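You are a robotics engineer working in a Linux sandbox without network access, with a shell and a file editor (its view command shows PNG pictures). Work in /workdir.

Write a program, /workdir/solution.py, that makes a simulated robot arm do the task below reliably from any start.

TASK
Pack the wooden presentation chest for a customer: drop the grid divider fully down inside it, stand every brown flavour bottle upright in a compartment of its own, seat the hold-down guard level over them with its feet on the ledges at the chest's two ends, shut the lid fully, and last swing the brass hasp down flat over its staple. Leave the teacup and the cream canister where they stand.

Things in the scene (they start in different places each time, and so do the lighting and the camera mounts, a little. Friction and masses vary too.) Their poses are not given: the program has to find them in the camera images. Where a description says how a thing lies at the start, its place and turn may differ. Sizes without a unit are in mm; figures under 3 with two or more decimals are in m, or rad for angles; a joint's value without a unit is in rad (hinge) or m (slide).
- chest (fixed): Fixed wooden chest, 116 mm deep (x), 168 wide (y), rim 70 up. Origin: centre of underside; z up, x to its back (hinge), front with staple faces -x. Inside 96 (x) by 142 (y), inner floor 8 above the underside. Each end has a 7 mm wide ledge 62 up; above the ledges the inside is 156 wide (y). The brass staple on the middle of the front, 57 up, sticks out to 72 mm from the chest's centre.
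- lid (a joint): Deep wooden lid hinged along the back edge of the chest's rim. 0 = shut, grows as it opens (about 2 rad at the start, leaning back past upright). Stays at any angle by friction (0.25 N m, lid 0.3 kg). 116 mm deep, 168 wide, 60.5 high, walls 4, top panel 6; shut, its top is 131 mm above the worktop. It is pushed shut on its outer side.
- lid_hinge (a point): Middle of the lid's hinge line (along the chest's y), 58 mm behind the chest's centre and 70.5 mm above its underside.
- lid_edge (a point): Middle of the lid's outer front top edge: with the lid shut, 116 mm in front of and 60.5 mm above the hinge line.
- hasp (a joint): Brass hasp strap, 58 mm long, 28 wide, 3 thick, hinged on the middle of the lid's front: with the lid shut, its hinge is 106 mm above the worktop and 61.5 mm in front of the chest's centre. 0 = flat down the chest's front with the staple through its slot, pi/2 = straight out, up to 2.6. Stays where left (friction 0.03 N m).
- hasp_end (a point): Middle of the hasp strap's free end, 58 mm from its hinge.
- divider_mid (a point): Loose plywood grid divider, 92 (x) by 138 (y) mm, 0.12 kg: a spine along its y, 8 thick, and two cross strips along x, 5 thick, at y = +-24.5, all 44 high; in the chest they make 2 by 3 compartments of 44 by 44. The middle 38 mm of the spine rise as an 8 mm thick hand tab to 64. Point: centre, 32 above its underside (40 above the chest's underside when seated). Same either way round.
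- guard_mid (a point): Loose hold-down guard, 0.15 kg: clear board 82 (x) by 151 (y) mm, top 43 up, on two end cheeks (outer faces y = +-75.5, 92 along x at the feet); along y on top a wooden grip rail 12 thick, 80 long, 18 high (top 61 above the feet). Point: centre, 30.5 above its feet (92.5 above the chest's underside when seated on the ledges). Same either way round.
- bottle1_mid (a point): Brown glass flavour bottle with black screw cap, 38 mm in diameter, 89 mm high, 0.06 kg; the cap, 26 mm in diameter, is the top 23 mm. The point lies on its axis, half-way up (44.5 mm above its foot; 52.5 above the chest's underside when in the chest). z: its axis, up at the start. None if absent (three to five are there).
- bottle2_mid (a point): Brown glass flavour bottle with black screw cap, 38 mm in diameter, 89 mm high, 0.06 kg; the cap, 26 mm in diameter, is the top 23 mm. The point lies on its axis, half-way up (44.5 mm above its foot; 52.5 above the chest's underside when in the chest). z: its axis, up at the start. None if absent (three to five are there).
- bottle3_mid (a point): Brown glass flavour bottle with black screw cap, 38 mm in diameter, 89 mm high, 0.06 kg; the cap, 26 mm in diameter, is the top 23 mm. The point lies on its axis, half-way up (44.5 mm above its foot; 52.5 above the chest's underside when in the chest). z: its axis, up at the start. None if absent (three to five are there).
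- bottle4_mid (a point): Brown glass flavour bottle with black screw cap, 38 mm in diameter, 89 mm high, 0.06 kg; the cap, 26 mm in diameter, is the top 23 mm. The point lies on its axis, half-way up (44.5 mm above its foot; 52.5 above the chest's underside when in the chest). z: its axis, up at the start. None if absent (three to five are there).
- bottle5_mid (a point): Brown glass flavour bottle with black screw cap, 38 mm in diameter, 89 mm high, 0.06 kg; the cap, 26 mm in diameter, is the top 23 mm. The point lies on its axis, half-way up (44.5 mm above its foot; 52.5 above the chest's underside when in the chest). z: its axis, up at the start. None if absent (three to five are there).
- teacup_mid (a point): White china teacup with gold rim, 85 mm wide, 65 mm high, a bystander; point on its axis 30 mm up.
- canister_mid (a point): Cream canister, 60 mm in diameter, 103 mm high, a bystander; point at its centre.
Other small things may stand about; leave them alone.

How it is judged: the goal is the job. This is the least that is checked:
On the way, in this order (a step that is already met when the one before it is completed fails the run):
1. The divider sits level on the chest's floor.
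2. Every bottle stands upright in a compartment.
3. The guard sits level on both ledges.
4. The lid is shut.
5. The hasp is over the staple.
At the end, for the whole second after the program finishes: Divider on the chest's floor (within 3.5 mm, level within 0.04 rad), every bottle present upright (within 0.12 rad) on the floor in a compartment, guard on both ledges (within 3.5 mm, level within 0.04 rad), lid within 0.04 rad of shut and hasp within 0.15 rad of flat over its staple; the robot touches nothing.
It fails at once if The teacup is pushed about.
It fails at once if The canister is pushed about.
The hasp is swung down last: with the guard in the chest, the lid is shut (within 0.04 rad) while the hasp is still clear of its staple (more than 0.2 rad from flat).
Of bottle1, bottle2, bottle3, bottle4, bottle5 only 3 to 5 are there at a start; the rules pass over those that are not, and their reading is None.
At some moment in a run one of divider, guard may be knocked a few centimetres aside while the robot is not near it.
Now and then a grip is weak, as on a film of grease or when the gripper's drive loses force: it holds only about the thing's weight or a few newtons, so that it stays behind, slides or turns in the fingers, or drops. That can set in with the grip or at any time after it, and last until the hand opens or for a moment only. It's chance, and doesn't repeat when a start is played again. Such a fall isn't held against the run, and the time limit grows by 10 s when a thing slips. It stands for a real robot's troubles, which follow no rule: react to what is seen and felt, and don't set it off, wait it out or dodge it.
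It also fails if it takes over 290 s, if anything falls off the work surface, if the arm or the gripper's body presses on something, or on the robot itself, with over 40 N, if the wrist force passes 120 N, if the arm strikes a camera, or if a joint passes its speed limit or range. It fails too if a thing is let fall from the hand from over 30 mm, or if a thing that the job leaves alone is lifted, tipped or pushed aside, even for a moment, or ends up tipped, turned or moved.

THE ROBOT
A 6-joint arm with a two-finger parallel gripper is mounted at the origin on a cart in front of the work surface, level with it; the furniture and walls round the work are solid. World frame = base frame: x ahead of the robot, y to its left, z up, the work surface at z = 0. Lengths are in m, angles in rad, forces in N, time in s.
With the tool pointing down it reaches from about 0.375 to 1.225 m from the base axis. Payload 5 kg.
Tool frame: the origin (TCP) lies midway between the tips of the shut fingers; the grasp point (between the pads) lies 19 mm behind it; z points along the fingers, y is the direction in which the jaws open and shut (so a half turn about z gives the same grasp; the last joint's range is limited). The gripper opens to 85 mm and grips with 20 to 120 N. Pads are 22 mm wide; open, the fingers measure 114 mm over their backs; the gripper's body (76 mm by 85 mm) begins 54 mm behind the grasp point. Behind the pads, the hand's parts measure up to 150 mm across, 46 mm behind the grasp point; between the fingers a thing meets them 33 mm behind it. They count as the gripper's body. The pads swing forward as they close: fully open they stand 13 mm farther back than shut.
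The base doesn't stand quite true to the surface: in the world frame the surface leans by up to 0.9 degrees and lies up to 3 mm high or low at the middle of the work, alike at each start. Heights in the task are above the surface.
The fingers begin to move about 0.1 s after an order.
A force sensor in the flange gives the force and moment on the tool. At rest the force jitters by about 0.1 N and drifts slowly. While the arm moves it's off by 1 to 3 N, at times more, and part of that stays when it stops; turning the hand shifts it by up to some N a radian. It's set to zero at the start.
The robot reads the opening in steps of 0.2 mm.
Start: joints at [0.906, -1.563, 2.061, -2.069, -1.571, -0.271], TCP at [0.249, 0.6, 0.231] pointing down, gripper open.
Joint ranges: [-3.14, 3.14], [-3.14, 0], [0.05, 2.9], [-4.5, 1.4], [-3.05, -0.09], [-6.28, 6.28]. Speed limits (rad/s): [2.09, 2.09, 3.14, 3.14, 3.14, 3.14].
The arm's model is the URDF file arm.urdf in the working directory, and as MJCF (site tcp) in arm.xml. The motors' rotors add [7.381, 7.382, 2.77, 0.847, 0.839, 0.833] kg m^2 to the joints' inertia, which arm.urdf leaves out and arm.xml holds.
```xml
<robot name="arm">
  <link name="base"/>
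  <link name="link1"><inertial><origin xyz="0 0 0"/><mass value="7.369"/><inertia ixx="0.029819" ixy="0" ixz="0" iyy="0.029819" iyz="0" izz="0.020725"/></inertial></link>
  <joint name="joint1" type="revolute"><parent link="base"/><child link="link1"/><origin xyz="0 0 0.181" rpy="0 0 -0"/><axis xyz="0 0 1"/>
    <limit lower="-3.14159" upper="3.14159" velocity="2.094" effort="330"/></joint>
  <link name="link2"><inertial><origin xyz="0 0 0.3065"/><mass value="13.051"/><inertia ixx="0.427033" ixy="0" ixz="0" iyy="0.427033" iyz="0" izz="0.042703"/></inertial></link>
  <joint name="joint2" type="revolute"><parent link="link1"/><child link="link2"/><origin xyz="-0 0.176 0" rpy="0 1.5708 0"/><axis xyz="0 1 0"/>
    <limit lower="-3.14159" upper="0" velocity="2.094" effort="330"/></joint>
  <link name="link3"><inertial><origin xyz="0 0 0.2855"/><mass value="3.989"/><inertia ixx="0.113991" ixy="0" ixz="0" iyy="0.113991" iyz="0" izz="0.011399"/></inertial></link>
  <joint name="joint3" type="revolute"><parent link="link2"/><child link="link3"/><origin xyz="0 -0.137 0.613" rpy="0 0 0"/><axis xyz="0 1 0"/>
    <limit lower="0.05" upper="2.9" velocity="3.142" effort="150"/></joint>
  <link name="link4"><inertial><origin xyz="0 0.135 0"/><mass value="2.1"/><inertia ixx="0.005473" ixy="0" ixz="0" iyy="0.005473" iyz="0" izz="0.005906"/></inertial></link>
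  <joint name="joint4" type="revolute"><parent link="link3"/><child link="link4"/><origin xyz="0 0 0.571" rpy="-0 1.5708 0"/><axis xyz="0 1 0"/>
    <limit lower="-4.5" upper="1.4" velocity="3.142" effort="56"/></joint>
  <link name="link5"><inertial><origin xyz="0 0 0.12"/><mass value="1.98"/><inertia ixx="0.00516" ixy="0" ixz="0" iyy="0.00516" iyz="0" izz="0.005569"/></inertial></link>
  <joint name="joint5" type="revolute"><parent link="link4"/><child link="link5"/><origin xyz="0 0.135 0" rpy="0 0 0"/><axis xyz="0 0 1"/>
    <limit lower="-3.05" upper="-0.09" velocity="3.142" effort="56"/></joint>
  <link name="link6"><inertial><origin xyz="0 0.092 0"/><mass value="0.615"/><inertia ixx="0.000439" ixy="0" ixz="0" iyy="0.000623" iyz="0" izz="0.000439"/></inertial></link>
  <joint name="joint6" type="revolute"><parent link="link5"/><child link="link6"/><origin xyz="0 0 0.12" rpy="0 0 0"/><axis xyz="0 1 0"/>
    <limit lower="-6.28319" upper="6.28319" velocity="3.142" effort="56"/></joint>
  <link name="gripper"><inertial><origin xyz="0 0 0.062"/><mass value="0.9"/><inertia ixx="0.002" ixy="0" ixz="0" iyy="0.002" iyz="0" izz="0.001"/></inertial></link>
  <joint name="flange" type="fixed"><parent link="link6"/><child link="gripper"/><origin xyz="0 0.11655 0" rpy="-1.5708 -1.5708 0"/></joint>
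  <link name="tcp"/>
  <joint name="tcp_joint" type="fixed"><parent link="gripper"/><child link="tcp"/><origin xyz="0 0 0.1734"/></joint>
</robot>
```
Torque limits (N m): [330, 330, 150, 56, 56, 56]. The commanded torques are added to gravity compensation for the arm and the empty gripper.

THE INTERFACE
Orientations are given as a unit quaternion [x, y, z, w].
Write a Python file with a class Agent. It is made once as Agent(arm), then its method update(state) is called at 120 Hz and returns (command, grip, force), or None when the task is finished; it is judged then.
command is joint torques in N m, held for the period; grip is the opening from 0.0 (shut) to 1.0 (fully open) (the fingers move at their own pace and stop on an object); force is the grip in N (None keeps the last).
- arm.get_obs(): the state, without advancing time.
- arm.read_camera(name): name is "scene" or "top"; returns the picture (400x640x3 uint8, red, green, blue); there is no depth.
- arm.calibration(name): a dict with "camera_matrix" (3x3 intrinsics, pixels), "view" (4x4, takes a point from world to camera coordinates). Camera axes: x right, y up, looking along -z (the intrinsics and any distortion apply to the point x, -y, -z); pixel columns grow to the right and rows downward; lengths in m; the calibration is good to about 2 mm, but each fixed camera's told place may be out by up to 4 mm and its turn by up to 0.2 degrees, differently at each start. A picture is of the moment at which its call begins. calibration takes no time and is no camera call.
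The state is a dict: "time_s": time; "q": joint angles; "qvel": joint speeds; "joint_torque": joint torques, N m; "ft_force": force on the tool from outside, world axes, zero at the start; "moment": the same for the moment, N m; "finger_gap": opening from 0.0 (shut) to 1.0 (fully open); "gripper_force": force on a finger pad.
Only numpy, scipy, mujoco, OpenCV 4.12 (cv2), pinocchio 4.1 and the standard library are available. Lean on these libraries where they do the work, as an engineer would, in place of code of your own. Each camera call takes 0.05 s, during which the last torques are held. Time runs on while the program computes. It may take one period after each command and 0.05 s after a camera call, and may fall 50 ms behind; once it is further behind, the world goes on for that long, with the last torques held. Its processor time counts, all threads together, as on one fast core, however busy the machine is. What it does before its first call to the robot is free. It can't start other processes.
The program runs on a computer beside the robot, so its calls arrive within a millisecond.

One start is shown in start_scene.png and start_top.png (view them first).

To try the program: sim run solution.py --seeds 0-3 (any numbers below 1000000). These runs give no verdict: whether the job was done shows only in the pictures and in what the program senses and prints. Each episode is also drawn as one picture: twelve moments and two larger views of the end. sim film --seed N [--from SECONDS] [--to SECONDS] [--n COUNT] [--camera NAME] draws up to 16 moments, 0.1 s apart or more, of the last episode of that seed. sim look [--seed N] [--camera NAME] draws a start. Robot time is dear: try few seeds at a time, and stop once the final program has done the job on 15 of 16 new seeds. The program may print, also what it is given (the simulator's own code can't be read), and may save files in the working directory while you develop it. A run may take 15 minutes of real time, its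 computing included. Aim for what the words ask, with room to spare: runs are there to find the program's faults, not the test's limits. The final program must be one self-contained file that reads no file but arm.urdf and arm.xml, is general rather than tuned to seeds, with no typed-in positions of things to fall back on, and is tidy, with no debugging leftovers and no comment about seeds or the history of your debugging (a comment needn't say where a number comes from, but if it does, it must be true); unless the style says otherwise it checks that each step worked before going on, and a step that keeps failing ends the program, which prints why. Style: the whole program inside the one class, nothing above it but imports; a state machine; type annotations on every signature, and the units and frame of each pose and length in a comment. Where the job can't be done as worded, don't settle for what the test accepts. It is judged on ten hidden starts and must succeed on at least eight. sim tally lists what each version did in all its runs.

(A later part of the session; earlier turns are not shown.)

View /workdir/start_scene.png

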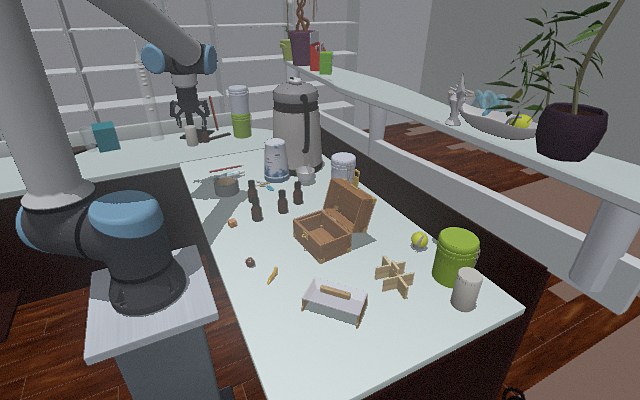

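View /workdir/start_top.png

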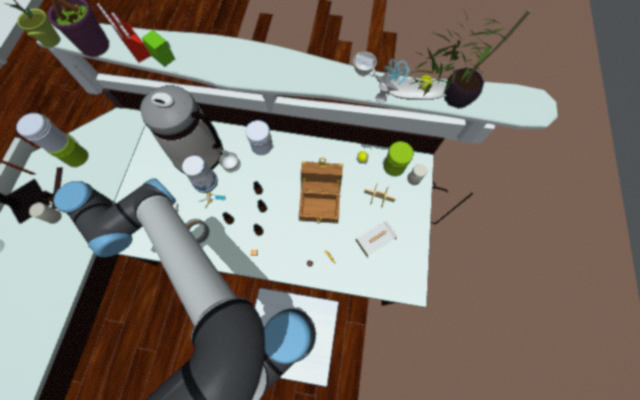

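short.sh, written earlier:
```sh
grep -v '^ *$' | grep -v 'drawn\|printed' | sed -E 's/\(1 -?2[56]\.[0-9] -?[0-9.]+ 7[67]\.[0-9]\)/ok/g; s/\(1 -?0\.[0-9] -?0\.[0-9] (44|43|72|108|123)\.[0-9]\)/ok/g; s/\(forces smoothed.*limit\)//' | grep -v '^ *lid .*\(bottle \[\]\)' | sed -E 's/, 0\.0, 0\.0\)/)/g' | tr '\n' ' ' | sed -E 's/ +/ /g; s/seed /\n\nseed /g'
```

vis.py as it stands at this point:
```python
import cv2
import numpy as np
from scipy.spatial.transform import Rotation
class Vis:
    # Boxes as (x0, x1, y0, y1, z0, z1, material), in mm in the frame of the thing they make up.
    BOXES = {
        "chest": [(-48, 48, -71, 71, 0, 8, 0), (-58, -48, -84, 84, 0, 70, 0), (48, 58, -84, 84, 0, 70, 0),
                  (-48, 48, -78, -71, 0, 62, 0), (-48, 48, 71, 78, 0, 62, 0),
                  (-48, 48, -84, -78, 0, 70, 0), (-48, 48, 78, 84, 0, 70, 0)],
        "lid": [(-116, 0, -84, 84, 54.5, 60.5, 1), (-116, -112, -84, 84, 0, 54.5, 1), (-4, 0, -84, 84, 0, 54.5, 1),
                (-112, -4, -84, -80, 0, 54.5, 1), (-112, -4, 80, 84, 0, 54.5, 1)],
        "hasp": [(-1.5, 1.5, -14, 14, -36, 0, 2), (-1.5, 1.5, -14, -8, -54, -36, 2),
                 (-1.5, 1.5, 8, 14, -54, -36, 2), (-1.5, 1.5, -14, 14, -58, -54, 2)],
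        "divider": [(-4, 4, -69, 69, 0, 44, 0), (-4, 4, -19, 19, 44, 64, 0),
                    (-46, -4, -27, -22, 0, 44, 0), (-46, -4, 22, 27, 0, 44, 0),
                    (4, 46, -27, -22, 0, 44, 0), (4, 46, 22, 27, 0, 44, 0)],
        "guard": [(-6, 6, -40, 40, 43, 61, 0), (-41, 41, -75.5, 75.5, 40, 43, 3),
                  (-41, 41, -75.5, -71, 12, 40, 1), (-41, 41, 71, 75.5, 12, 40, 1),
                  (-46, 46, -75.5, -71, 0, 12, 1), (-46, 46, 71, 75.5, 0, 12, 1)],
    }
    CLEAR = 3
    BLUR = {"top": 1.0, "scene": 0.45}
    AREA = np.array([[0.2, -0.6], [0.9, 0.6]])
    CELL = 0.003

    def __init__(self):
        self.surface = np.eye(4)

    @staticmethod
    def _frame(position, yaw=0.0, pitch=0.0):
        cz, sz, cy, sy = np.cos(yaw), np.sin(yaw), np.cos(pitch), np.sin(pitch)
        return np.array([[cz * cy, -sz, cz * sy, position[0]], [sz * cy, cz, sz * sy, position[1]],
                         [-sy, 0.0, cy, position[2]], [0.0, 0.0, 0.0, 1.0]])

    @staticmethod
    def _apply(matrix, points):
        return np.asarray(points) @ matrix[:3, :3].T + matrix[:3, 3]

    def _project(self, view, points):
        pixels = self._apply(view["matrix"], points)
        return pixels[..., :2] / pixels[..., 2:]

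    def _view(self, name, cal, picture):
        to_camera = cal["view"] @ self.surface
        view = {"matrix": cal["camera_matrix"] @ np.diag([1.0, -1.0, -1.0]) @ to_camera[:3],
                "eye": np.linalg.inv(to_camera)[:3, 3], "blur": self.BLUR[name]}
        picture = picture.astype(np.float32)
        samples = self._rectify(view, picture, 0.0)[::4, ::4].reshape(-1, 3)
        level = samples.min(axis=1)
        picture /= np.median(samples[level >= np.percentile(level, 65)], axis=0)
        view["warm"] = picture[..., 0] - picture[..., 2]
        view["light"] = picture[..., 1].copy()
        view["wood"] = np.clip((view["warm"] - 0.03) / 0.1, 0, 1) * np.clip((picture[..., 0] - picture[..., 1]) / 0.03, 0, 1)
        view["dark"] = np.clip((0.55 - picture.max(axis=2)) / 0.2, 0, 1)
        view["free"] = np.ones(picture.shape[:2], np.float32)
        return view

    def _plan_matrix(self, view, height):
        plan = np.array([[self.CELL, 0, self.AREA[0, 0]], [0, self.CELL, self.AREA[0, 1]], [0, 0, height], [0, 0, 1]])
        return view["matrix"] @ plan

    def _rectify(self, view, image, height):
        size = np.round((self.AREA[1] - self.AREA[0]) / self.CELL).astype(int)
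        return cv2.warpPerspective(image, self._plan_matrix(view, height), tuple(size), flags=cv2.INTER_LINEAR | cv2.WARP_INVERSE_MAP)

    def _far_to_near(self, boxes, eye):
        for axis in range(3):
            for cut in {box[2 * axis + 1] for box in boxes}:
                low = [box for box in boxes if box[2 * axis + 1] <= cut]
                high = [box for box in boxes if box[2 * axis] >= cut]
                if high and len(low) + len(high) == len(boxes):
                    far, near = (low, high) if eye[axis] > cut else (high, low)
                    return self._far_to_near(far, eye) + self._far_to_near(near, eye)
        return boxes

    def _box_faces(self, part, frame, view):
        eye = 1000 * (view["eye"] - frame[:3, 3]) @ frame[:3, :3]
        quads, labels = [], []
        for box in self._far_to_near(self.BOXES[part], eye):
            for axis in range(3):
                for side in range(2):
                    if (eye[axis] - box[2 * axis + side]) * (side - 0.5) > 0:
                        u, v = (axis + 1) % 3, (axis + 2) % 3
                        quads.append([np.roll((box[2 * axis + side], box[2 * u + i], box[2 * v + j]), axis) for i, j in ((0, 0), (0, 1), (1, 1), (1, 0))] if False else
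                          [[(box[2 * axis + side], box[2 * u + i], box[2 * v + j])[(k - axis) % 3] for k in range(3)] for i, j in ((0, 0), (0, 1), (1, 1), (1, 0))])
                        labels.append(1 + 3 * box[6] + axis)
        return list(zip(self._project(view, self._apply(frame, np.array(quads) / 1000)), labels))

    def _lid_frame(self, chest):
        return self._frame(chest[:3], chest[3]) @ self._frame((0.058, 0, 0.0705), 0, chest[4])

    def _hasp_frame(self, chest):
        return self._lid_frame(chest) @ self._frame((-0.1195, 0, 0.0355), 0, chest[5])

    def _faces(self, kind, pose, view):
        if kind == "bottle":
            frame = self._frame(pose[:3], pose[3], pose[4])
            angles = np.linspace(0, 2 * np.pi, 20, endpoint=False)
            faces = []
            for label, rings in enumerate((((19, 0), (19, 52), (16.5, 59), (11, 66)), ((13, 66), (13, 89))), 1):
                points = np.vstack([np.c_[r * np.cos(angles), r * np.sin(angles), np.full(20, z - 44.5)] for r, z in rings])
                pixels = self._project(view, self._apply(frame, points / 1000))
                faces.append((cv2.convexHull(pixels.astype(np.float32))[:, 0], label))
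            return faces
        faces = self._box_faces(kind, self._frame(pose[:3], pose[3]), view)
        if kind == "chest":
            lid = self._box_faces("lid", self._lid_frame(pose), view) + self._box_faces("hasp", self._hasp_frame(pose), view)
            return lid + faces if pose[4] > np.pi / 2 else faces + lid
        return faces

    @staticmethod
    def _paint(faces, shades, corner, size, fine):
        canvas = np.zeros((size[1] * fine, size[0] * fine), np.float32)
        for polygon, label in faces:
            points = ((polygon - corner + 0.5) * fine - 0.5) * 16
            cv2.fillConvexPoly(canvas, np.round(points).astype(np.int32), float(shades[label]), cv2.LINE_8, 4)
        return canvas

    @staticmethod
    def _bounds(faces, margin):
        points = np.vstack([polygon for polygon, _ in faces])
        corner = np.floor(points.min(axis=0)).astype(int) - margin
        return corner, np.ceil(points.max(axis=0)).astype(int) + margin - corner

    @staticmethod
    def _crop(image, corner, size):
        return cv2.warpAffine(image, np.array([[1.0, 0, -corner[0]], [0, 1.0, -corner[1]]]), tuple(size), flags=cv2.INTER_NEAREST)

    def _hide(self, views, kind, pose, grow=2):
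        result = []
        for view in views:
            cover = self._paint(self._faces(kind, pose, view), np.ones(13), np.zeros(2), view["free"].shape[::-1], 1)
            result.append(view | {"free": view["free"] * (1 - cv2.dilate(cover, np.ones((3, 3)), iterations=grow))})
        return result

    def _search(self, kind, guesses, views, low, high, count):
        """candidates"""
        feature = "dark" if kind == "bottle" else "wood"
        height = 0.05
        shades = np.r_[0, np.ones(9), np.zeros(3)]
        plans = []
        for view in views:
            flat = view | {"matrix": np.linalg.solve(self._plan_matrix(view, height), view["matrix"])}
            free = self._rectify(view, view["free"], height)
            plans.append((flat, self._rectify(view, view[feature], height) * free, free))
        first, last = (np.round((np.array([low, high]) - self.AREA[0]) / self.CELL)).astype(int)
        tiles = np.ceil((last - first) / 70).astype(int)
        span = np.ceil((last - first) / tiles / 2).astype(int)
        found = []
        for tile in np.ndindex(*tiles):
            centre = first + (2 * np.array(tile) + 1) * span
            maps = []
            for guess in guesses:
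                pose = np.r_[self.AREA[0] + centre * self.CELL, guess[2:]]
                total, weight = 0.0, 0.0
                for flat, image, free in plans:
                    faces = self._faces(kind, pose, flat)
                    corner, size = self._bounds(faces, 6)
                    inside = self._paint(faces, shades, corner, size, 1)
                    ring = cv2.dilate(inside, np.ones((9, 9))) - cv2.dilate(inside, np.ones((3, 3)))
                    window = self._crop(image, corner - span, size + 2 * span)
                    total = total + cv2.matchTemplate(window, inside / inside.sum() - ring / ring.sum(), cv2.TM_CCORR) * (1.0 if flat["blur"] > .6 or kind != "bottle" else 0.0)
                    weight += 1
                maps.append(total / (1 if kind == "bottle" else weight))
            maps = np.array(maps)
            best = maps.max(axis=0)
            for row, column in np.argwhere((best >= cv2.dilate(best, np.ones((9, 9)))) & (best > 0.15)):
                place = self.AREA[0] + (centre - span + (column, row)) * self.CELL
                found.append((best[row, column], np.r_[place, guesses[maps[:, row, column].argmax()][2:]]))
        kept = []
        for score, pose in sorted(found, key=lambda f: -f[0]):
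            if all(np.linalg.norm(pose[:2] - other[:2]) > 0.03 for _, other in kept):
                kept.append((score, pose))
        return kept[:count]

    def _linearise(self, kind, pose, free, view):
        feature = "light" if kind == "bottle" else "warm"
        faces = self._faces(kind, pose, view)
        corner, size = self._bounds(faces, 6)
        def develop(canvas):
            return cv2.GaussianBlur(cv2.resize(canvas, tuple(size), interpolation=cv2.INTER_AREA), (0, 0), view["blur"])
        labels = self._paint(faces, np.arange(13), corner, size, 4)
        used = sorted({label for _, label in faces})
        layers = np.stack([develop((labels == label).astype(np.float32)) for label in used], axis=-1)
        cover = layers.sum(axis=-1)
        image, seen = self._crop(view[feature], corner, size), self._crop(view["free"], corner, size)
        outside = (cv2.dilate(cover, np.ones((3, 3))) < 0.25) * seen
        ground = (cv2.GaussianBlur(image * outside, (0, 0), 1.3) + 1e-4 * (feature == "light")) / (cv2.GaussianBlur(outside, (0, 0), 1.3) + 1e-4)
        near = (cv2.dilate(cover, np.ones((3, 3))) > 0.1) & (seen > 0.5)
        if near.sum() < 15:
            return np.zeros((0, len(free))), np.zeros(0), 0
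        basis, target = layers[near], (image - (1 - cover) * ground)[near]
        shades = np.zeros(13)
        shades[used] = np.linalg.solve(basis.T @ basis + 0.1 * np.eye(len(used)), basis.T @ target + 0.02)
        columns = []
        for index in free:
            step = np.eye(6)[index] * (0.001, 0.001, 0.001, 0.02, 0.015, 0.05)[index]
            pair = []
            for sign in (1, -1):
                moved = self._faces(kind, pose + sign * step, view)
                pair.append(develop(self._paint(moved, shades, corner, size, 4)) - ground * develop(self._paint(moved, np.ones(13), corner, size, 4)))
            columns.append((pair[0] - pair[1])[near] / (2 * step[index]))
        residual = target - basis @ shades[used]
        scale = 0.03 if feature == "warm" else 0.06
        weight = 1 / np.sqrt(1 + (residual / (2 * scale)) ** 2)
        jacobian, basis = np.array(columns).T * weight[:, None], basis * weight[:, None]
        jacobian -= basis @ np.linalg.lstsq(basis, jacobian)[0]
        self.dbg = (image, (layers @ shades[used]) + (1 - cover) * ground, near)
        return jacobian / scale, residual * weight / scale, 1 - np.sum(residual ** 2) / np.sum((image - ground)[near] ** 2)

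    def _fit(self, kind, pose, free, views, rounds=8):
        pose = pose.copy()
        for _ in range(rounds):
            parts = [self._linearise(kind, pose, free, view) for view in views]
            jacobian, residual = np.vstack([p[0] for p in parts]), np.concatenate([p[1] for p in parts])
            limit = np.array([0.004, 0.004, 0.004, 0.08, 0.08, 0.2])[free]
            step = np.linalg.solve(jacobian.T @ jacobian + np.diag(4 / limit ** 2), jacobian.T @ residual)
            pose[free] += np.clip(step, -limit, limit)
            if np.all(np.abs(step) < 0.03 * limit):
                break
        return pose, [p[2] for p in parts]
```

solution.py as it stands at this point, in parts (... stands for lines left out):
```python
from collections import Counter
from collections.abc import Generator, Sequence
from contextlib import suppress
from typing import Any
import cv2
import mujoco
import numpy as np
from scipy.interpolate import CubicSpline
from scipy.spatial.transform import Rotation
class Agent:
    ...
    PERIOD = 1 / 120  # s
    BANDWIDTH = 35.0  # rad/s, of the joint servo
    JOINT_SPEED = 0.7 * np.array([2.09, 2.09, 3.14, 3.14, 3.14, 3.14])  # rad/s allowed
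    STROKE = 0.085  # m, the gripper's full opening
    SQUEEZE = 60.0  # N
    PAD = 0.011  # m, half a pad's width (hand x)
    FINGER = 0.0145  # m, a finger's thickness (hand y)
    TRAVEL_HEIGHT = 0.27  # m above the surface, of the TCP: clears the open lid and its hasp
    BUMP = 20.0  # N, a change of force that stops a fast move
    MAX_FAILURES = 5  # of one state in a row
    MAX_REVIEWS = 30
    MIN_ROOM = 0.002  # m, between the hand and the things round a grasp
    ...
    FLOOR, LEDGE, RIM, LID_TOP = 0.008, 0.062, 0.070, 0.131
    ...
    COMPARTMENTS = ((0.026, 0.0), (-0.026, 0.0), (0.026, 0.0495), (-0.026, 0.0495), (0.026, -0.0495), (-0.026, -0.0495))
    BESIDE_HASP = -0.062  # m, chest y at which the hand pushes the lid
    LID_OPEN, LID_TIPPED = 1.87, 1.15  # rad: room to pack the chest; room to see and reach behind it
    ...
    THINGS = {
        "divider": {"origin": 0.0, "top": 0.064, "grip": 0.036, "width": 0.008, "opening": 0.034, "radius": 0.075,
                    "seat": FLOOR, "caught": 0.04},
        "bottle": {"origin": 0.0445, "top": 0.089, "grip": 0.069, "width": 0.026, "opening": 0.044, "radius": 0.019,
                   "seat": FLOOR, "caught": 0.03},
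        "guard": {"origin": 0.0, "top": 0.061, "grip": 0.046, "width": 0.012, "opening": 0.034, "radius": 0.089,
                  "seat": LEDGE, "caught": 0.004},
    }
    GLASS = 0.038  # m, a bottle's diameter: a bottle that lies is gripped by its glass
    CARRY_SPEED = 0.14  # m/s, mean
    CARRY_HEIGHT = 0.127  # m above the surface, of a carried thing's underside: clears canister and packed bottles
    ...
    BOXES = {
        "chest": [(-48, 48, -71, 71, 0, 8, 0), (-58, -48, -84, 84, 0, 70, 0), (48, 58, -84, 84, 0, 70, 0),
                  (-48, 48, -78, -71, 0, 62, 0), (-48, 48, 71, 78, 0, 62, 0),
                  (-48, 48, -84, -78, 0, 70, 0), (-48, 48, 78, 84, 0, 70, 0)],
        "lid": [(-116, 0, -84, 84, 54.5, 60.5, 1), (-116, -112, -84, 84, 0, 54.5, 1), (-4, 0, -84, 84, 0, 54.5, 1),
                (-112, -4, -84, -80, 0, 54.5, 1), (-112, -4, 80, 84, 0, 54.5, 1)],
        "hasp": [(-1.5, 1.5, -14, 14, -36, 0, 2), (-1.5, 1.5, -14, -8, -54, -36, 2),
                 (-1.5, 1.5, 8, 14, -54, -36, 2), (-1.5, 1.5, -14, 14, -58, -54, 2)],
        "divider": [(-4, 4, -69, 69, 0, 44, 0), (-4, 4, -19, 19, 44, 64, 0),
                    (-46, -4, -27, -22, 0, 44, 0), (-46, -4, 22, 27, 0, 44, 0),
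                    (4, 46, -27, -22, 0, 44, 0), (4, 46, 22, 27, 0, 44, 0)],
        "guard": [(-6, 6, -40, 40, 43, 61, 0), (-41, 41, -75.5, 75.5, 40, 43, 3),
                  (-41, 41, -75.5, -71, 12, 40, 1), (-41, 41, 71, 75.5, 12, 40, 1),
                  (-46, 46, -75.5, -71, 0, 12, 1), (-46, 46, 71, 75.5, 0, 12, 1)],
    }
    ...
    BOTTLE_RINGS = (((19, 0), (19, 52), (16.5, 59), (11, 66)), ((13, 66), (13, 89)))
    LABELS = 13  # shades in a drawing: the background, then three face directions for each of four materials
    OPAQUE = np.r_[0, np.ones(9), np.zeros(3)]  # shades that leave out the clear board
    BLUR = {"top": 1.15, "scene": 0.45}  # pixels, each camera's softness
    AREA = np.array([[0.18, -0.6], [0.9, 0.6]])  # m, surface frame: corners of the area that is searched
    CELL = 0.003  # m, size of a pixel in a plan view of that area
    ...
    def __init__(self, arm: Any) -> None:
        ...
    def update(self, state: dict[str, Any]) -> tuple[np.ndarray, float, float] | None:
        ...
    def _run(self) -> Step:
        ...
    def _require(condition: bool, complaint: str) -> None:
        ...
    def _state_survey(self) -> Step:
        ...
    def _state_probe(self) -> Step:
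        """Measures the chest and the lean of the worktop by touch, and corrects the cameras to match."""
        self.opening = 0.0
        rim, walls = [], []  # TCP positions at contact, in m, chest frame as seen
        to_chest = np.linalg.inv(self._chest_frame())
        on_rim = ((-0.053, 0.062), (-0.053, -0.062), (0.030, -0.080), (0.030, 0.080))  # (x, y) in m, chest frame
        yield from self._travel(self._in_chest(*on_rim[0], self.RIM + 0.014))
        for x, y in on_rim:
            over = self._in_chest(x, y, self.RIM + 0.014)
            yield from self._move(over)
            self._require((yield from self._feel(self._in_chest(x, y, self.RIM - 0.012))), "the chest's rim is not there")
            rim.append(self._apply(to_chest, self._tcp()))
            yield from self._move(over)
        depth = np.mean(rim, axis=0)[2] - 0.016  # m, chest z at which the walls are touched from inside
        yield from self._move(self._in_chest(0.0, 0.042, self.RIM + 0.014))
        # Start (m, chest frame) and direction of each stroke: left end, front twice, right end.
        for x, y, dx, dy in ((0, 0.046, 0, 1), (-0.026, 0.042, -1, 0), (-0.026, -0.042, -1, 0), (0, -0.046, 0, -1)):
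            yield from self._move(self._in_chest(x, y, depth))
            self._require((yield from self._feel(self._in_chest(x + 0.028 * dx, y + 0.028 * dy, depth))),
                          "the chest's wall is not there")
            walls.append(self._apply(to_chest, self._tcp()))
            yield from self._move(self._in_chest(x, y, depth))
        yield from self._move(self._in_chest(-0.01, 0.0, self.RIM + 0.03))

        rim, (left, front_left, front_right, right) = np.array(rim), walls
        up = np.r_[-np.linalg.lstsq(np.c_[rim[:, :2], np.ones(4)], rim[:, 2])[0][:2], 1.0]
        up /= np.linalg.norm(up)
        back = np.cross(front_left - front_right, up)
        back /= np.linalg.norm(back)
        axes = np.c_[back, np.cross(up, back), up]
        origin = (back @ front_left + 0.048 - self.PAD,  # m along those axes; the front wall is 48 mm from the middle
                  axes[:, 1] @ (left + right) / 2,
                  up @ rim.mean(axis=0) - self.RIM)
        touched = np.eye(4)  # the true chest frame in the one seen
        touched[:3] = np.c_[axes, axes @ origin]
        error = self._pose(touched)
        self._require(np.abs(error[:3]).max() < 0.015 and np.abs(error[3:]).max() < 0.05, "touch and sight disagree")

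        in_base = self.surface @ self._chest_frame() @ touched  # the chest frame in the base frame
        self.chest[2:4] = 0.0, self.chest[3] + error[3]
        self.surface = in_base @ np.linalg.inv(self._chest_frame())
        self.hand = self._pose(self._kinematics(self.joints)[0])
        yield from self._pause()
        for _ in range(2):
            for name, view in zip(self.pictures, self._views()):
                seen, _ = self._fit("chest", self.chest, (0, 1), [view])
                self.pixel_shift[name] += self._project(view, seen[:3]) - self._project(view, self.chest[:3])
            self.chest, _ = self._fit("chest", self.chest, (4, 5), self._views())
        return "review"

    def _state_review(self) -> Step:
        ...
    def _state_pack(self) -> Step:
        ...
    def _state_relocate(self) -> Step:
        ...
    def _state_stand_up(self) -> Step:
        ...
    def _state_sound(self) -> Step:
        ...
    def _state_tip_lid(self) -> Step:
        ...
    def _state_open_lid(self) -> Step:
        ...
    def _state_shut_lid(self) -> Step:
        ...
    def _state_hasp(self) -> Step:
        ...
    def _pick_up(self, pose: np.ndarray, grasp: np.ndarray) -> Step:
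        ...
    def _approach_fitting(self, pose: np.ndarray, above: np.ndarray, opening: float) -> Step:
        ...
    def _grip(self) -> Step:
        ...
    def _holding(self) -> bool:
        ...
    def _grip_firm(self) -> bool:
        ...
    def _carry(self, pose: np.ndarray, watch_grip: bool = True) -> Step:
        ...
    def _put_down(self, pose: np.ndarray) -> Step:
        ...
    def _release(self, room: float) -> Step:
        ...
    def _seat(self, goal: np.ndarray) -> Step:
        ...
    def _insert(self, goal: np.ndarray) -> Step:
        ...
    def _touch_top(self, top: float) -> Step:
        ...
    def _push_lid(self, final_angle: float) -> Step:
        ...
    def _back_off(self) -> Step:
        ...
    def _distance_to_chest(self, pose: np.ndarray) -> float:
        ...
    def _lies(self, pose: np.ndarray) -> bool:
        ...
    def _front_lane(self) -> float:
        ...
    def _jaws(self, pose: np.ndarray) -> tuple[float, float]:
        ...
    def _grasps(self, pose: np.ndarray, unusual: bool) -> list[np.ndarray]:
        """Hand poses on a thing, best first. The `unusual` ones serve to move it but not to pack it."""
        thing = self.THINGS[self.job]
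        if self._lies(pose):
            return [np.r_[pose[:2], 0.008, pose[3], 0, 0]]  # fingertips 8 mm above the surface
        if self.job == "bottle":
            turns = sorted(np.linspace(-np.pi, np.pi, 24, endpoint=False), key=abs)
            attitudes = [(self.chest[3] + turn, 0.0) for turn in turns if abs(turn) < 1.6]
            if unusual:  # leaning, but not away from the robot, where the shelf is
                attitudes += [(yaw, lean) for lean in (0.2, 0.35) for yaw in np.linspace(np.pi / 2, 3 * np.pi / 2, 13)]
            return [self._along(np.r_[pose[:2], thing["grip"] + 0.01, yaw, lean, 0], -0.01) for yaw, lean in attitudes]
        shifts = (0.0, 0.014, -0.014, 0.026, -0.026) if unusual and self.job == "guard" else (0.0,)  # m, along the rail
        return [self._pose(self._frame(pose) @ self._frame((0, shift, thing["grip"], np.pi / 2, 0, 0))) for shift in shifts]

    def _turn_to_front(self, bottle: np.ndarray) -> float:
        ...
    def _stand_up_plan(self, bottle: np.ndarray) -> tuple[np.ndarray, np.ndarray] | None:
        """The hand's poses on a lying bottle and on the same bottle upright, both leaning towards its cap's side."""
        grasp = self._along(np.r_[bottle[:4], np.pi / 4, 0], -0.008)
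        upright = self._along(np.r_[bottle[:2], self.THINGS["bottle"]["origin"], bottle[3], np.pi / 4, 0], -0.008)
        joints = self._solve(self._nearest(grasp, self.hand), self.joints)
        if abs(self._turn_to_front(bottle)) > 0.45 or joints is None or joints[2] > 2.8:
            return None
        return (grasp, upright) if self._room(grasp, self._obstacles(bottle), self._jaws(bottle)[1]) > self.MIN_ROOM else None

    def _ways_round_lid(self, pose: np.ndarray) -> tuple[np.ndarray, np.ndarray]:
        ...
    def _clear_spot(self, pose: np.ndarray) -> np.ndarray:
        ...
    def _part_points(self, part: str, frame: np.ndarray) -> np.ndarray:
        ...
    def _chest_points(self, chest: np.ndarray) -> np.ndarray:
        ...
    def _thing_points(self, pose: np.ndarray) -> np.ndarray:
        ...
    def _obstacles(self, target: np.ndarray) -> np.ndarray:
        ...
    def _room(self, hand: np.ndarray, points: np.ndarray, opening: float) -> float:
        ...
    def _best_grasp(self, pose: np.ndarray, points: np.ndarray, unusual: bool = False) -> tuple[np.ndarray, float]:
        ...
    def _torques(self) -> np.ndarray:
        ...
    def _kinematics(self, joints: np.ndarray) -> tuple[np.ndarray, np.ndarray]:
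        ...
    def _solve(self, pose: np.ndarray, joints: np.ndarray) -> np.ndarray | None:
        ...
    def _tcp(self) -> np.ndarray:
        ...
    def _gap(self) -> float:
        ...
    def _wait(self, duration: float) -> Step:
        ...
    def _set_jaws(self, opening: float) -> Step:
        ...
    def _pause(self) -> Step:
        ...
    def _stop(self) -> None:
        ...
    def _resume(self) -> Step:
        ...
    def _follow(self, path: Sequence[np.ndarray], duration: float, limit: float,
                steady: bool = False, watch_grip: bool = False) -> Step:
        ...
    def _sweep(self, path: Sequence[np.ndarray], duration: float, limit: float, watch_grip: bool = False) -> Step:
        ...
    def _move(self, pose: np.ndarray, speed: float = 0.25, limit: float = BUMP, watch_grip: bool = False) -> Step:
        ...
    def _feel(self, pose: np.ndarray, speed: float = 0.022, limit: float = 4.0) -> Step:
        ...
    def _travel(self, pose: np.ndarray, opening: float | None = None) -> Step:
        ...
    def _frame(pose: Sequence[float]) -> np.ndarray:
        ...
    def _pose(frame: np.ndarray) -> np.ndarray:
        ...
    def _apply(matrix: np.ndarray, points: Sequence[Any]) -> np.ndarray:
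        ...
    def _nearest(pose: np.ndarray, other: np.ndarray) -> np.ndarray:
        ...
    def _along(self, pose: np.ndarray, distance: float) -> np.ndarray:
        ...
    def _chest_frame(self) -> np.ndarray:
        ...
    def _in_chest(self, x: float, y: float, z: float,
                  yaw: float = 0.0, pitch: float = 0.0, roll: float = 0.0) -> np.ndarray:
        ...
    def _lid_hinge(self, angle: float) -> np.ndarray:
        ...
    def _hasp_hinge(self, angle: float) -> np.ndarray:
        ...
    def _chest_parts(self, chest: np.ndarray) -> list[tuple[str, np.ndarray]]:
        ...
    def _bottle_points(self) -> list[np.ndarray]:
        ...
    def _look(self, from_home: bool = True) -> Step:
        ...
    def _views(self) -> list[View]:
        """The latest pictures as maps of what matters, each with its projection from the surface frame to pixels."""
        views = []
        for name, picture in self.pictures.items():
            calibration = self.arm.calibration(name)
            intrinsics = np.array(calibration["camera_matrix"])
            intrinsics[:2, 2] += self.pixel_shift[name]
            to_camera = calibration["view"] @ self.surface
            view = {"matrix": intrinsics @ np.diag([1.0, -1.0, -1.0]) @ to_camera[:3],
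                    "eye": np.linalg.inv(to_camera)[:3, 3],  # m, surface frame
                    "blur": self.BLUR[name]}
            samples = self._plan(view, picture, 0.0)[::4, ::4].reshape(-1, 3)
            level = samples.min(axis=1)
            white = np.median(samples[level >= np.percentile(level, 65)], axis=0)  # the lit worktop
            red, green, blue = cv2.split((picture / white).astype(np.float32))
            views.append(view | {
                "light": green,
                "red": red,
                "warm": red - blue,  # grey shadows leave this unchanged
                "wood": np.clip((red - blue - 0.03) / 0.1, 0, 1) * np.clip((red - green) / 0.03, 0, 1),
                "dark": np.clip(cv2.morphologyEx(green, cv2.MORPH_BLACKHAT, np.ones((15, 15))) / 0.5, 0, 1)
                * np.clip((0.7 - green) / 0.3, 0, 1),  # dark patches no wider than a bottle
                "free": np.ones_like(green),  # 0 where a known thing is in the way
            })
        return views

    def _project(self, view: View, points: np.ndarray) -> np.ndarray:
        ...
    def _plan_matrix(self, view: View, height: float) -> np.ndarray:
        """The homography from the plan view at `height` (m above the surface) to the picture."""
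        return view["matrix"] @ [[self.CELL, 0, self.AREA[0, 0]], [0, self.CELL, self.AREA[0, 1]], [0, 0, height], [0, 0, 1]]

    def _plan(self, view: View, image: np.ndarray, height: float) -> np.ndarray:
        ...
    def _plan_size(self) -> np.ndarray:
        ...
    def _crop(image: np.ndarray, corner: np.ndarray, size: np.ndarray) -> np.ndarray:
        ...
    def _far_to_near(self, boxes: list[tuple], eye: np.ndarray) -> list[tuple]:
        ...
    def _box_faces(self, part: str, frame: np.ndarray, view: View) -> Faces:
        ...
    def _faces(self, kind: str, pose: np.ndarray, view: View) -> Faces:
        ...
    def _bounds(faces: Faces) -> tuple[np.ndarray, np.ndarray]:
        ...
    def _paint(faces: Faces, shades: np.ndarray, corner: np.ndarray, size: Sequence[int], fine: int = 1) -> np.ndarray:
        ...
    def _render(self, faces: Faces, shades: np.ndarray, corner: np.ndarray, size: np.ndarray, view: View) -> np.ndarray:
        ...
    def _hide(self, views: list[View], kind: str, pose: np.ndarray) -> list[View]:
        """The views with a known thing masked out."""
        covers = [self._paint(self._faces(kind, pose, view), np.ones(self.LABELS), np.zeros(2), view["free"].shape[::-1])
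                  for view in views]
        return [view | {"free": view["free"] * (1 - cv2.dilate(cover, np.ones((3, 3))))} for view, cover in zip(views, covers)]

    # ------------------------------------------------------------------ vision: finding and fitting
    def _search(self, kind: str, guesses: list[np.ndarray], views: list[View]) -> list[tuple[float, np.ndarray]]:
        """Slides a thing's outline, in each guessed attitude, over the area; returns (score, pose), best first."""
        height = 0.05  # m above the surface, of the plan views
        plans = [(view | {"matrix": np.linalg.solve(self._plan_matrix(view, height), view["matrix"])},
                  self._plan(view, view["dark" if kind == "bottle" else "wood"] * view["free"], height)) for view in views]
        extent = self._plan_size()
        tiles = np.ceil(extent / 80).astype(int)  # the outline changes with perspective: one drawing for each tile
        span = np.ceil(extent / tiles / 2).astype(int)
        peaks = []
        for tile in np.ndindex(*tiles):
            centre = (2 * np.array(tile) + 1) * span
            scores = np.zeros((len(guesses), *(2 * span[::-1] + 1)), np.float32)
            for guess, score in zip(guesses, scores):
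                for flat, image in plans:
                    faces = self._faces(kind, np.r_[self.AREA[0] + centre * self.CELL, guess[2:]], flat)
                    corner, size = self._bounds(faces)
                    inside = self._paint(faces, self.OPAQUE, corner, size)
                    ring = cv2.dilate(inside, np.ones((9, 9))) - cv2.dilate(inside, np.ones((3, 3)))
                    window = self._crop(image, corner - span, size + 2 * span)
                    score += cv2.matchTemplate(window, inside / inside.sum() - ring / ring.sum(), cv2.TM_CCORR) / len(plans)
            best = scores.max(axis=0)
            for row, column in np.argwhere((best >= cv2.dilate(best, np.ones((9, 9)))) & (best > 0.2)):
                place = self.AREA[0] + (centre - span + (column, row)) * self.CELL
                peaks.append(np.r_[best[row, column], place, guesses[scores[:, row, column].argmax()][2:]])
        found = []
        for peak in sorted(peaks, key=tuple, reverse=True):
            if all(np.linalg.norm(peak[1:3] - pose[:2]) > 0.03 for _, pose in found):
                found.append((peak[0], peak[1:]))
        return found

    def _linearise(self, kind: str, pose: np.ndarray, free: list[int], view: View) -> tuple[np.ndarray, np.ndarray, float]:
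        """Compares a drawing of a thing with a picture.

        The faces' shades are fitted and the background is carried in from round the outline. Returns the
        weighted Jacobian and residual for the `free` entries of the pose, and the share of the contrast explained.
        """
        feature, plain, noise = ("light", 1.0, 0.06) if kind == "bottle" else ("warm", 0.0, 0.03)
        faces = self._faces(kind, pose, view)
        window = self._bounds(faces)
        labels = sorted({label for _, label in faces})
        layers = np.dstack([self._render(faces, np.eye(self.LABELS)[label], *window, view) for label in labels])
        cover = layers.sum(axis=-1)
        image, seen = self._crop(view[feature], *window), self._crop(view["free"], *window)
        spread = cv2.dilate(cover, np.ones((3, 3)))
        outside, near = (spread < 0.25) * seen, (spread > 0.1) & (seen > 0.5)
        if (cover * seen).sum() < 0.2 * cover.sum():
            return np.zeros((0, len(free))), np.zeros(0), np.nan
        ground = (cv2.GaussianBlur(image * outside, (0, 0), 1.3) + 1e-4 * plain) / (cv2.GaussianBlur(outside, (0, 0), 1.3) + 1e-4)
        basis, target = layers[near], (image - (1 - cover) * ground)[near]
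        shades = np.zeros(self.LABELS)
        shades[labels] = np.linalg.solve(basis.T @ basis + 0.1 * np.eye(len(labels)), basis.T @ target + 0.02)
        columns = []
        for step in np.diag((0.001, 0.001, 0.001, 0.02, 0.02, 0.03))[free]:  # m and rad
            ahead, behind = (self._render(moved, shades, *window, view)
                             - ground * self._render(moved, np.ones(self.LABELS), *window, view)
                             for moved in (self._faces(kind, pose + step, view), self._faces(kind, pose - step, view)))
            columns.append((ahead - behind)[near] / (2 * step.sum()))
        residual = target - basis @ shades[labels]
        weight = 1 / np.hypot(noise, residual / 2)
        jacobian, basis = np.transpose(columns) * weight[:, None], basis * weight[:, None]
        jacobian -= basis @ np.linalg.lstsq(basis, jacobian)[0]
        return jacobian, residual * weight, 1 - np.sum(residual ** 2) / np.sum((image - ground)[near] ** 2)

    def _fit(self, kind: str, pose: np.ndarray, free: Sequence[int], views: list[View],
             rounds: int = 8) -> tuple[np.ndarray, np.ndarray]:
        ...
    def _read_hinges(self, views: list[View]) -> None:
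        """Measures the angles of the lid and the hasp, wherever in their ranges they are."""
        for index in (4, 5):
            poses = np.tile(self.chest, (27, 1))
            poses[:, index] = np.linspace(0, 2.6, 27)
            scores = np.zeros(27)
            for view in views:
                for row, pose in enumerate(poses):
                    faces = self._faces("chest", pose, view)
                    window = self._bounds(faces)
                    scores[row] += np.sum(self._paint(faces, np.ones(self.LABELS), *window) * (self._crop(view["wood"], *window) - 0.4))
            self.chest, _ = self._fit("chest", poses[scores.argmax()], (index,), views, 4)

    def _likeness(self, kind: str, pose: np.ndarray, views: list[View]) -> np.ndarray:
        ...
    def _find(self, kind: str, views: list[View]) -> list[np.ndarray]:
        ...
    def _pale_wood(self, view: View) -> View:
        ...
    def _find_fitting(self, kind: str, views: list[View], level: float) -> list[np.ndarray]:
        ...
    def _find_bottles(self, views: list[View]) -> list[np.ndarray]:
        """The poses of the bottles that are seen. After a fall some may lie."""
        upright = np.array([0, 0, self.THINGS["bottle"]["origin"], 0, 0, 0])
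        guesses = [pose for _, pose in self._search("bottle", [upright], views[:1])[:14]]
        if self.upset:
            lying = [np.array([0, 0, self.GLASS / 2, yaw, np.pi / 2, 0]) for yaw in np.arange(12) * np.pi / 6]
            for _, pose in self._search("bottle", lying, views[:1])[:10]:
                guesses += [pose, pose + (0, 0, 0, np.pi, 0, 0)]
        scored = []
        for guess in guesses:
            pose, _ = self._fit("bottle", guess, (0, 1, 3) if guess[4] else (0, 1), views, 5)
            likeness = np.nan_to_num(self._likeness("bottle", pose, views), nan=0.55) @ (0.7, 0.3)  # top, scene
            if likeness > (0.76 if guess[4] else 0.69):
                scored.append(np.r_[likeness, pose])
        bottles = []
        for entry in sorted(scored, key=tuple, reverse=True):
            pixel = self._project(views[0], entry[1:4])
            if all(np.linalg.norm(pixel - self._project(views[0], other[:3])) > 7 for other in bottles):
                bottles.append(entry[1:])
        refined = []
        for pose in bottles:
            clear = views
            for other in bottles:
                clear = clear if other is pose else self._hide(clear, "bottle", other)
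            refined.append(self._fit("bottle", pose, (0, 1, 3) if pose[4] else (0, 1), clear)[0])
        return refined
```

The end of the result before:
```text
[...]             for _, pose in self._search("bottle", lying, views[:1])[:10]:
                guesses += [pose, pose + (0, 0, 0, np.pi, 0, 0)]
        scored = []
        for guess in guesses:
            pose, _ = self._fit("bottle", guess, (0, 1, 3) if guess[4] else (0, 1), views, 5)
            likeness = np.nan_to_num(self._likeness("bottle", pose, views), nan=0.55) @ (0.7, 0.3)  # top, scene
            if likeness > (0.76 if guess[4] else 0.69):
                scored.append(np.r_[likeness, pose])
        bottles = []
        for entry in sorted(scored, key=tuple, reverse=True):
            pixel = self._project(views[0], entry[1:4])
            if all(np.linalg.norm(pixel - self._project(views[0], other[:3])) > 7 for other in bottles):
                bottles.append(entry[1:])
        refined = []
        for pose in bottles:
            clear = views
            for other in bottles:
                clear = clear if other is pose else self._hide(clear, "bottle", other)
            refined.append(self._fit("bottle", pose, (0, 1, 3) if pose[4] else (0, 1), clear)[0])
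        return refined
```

```bash
cd /workdir && cp solution.py data/solution_before_wrap.py && python3 - <<'E'
s=open('solution.py').read()
def r(a,b):
    global s
    assert s.count(a)==1,(a,s.count(a))
    s=s.replace(a,b)
r("""        return [self._pose(self._frame(pose) @ self._frame((0, shift, thing["grip"], np.pi / 2, 0, 0))) for shift in shifts]
""","""        holds = [self._frame((0, shift, thing["grip"], np.pi / 2, 0, 0)) for shift in shifts]  # in the thing's frame
        return [self._pose(self._frame(pose) @ hold) for hold in holds]
""")
r("""        return (grasp, upright) if self._room(grasp, self._obstacles(bottle), self._jaws(bottle)[1]) > self.MIN_ROOM else None
""","""        room = self._room(grasp, self._obstacles(bottle), self._jaws(bottle)[1])
        return (grasp, upright) if room > self.MIN_ROOM else None
""")
r("""        return view["matrix"] @ [[self.CELL, 0, self.AREA[0, 0]], [0, self.CELL, self.AREA[0, 1]], [0, 0, height], [0, 0, 1]]
""","""        x, y = self.AREA[0]
        return view["matrix"] @ [[self.CELL, 0, x], [0, self.CELL, y], [0, 0, height], [0, 0, 1]]
""")
r("""        return [view | {"free": view["free"] * (1 - cv2.dilate(cover, np.ones((3, 3))))} for view, cover in zip(views, covers)]
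""","""        return [view | {"free": view["free"] * (1 - cv2.dilate(cover, np.ones((3, 3))))}
                for view, cover in zip(views, covers)]
""")
r("""        plans = [(view | {"matrix": np.linalg.solve(self._plan_matrix(view, height), view["matrix"])},
                  self._plan(view, view["dark" if kind == "bottle" else "wood"] * view["free"], height)) for view in views]
""","""        feature = "dark" if kind == "bottle" else "wood"
        plans = [(view | {"matrix": np.linalg.solve(self._plan_matrix(view, height), view["matrix"])},
                  self._plan(view, view[feature] * view["free"], height)) for view in views]
""")
r("""                    score += cv2.matchTemplate(window, inside / inside.sum() - ring / ring.sum(), cv2.TM_CCORR) / len(plans)
""","""                    template = inside / inside.sum() - ring / ring.sum()
                    score += cv2.matchTemplate(window, template, cv2.TM_CCORR) / len(plans)
""")
r("""            if all(np.linalg.norm(peak[1:3] - pose[:2]) > 0.03 for _, pose in found):
""","""            if all(np.linalg.norm(peak[1:3] - pose[:2]) > 0.03 for _, pose in found):  # m
""")
r("""    def _linearise(self, kind: str, pose: np.ndarray, free: list[int], view: View) -> tuple[np.ndarray, np.ndarray, float]:
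""","""    def _linearise(self, kind: str, pose: np.ndarray, free: list[int],
                   view: View) -> tuple[np.ndarray, np.ndarray, float]:
""")
r("""        ground = (cv2.GaussianBlur(image * outside, (0, 0), 1.3) + 1e-4 * plain) / (cv2.GaussianBlur(outside, (0, 0), 1.3) + 1e-4)
""","""        ground = ((cv2.GaussianBlur(image * outside, (0, 0), 1.3) + 1e-4 * plain)
                  / (cv2.GaussianBlur(outside, (0, 0), 1.3) + 1e-4))
""")
r("""                    scores[row] += np.sum(self._paint(faces, np.ones(self.LABELS), *window) * (self._crop(view["wood"], *window) - 0.4))
""","""                    cover = self._paint(faces, np.ones(self.LABELS), *window)
                    scores[row] += np.sum(cover * (self._crop(view["wood"], *window) - 0.4))
""")
r("""other[:3])) > 7 for other in bottles):
""","""other[:3])) > 7 for other in bottles):  # pixels
""")
r("""  # grey shadows leave this unchanged""","""  # near zero on the worktop, lit or shaded""")
r("""            self._require((yield from self._feel(self._in_chest(x, y, self.RIM - 0.012))), "the chest's rim is not there")
""","""            self._require((yield from self._feel(self._in_chest(x, y, self.RIM - 0.012))),
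                          "the chest's rim is not there")
""")
open('solution.py','w').write(s)
E
awk 'length>121{print FILENAME": "FNR": "length}' solution.py; python3 -m py_compile solution.py && echo ok; cat short.sh; sim run --help | head -30
```

```text
solution.py: 905: 122
ok
grep -v '^ *$' | grep -v 'drawn\|printed' | sed -E 's/\(1 -?2[56]\.[0-9] -?[0-9.]+ 7[67]\.[0-9]\)/ok/g; s/\(1 -?0\.[0-9] -?0\.[0-9] (44|43|72|108|123)\.[0-9]\)/ok/g; s/\(forces smoothed.*limit\)//' | grep -v '^ *lid .*\(bottle \[\]\)' | sed -E 's/, 0\.0, 0\.0\)/)/g' | tr '\n' ' ' | sed -E 's/ +/ /g; s/seed /\n\nseed /g'
usage: sim run [-h] [--seeds SEEDS] [--film] program

positional arguments:
  program

options:
  -h, --help     show this help message and exit
  --seeds SEEDS
  --film
```

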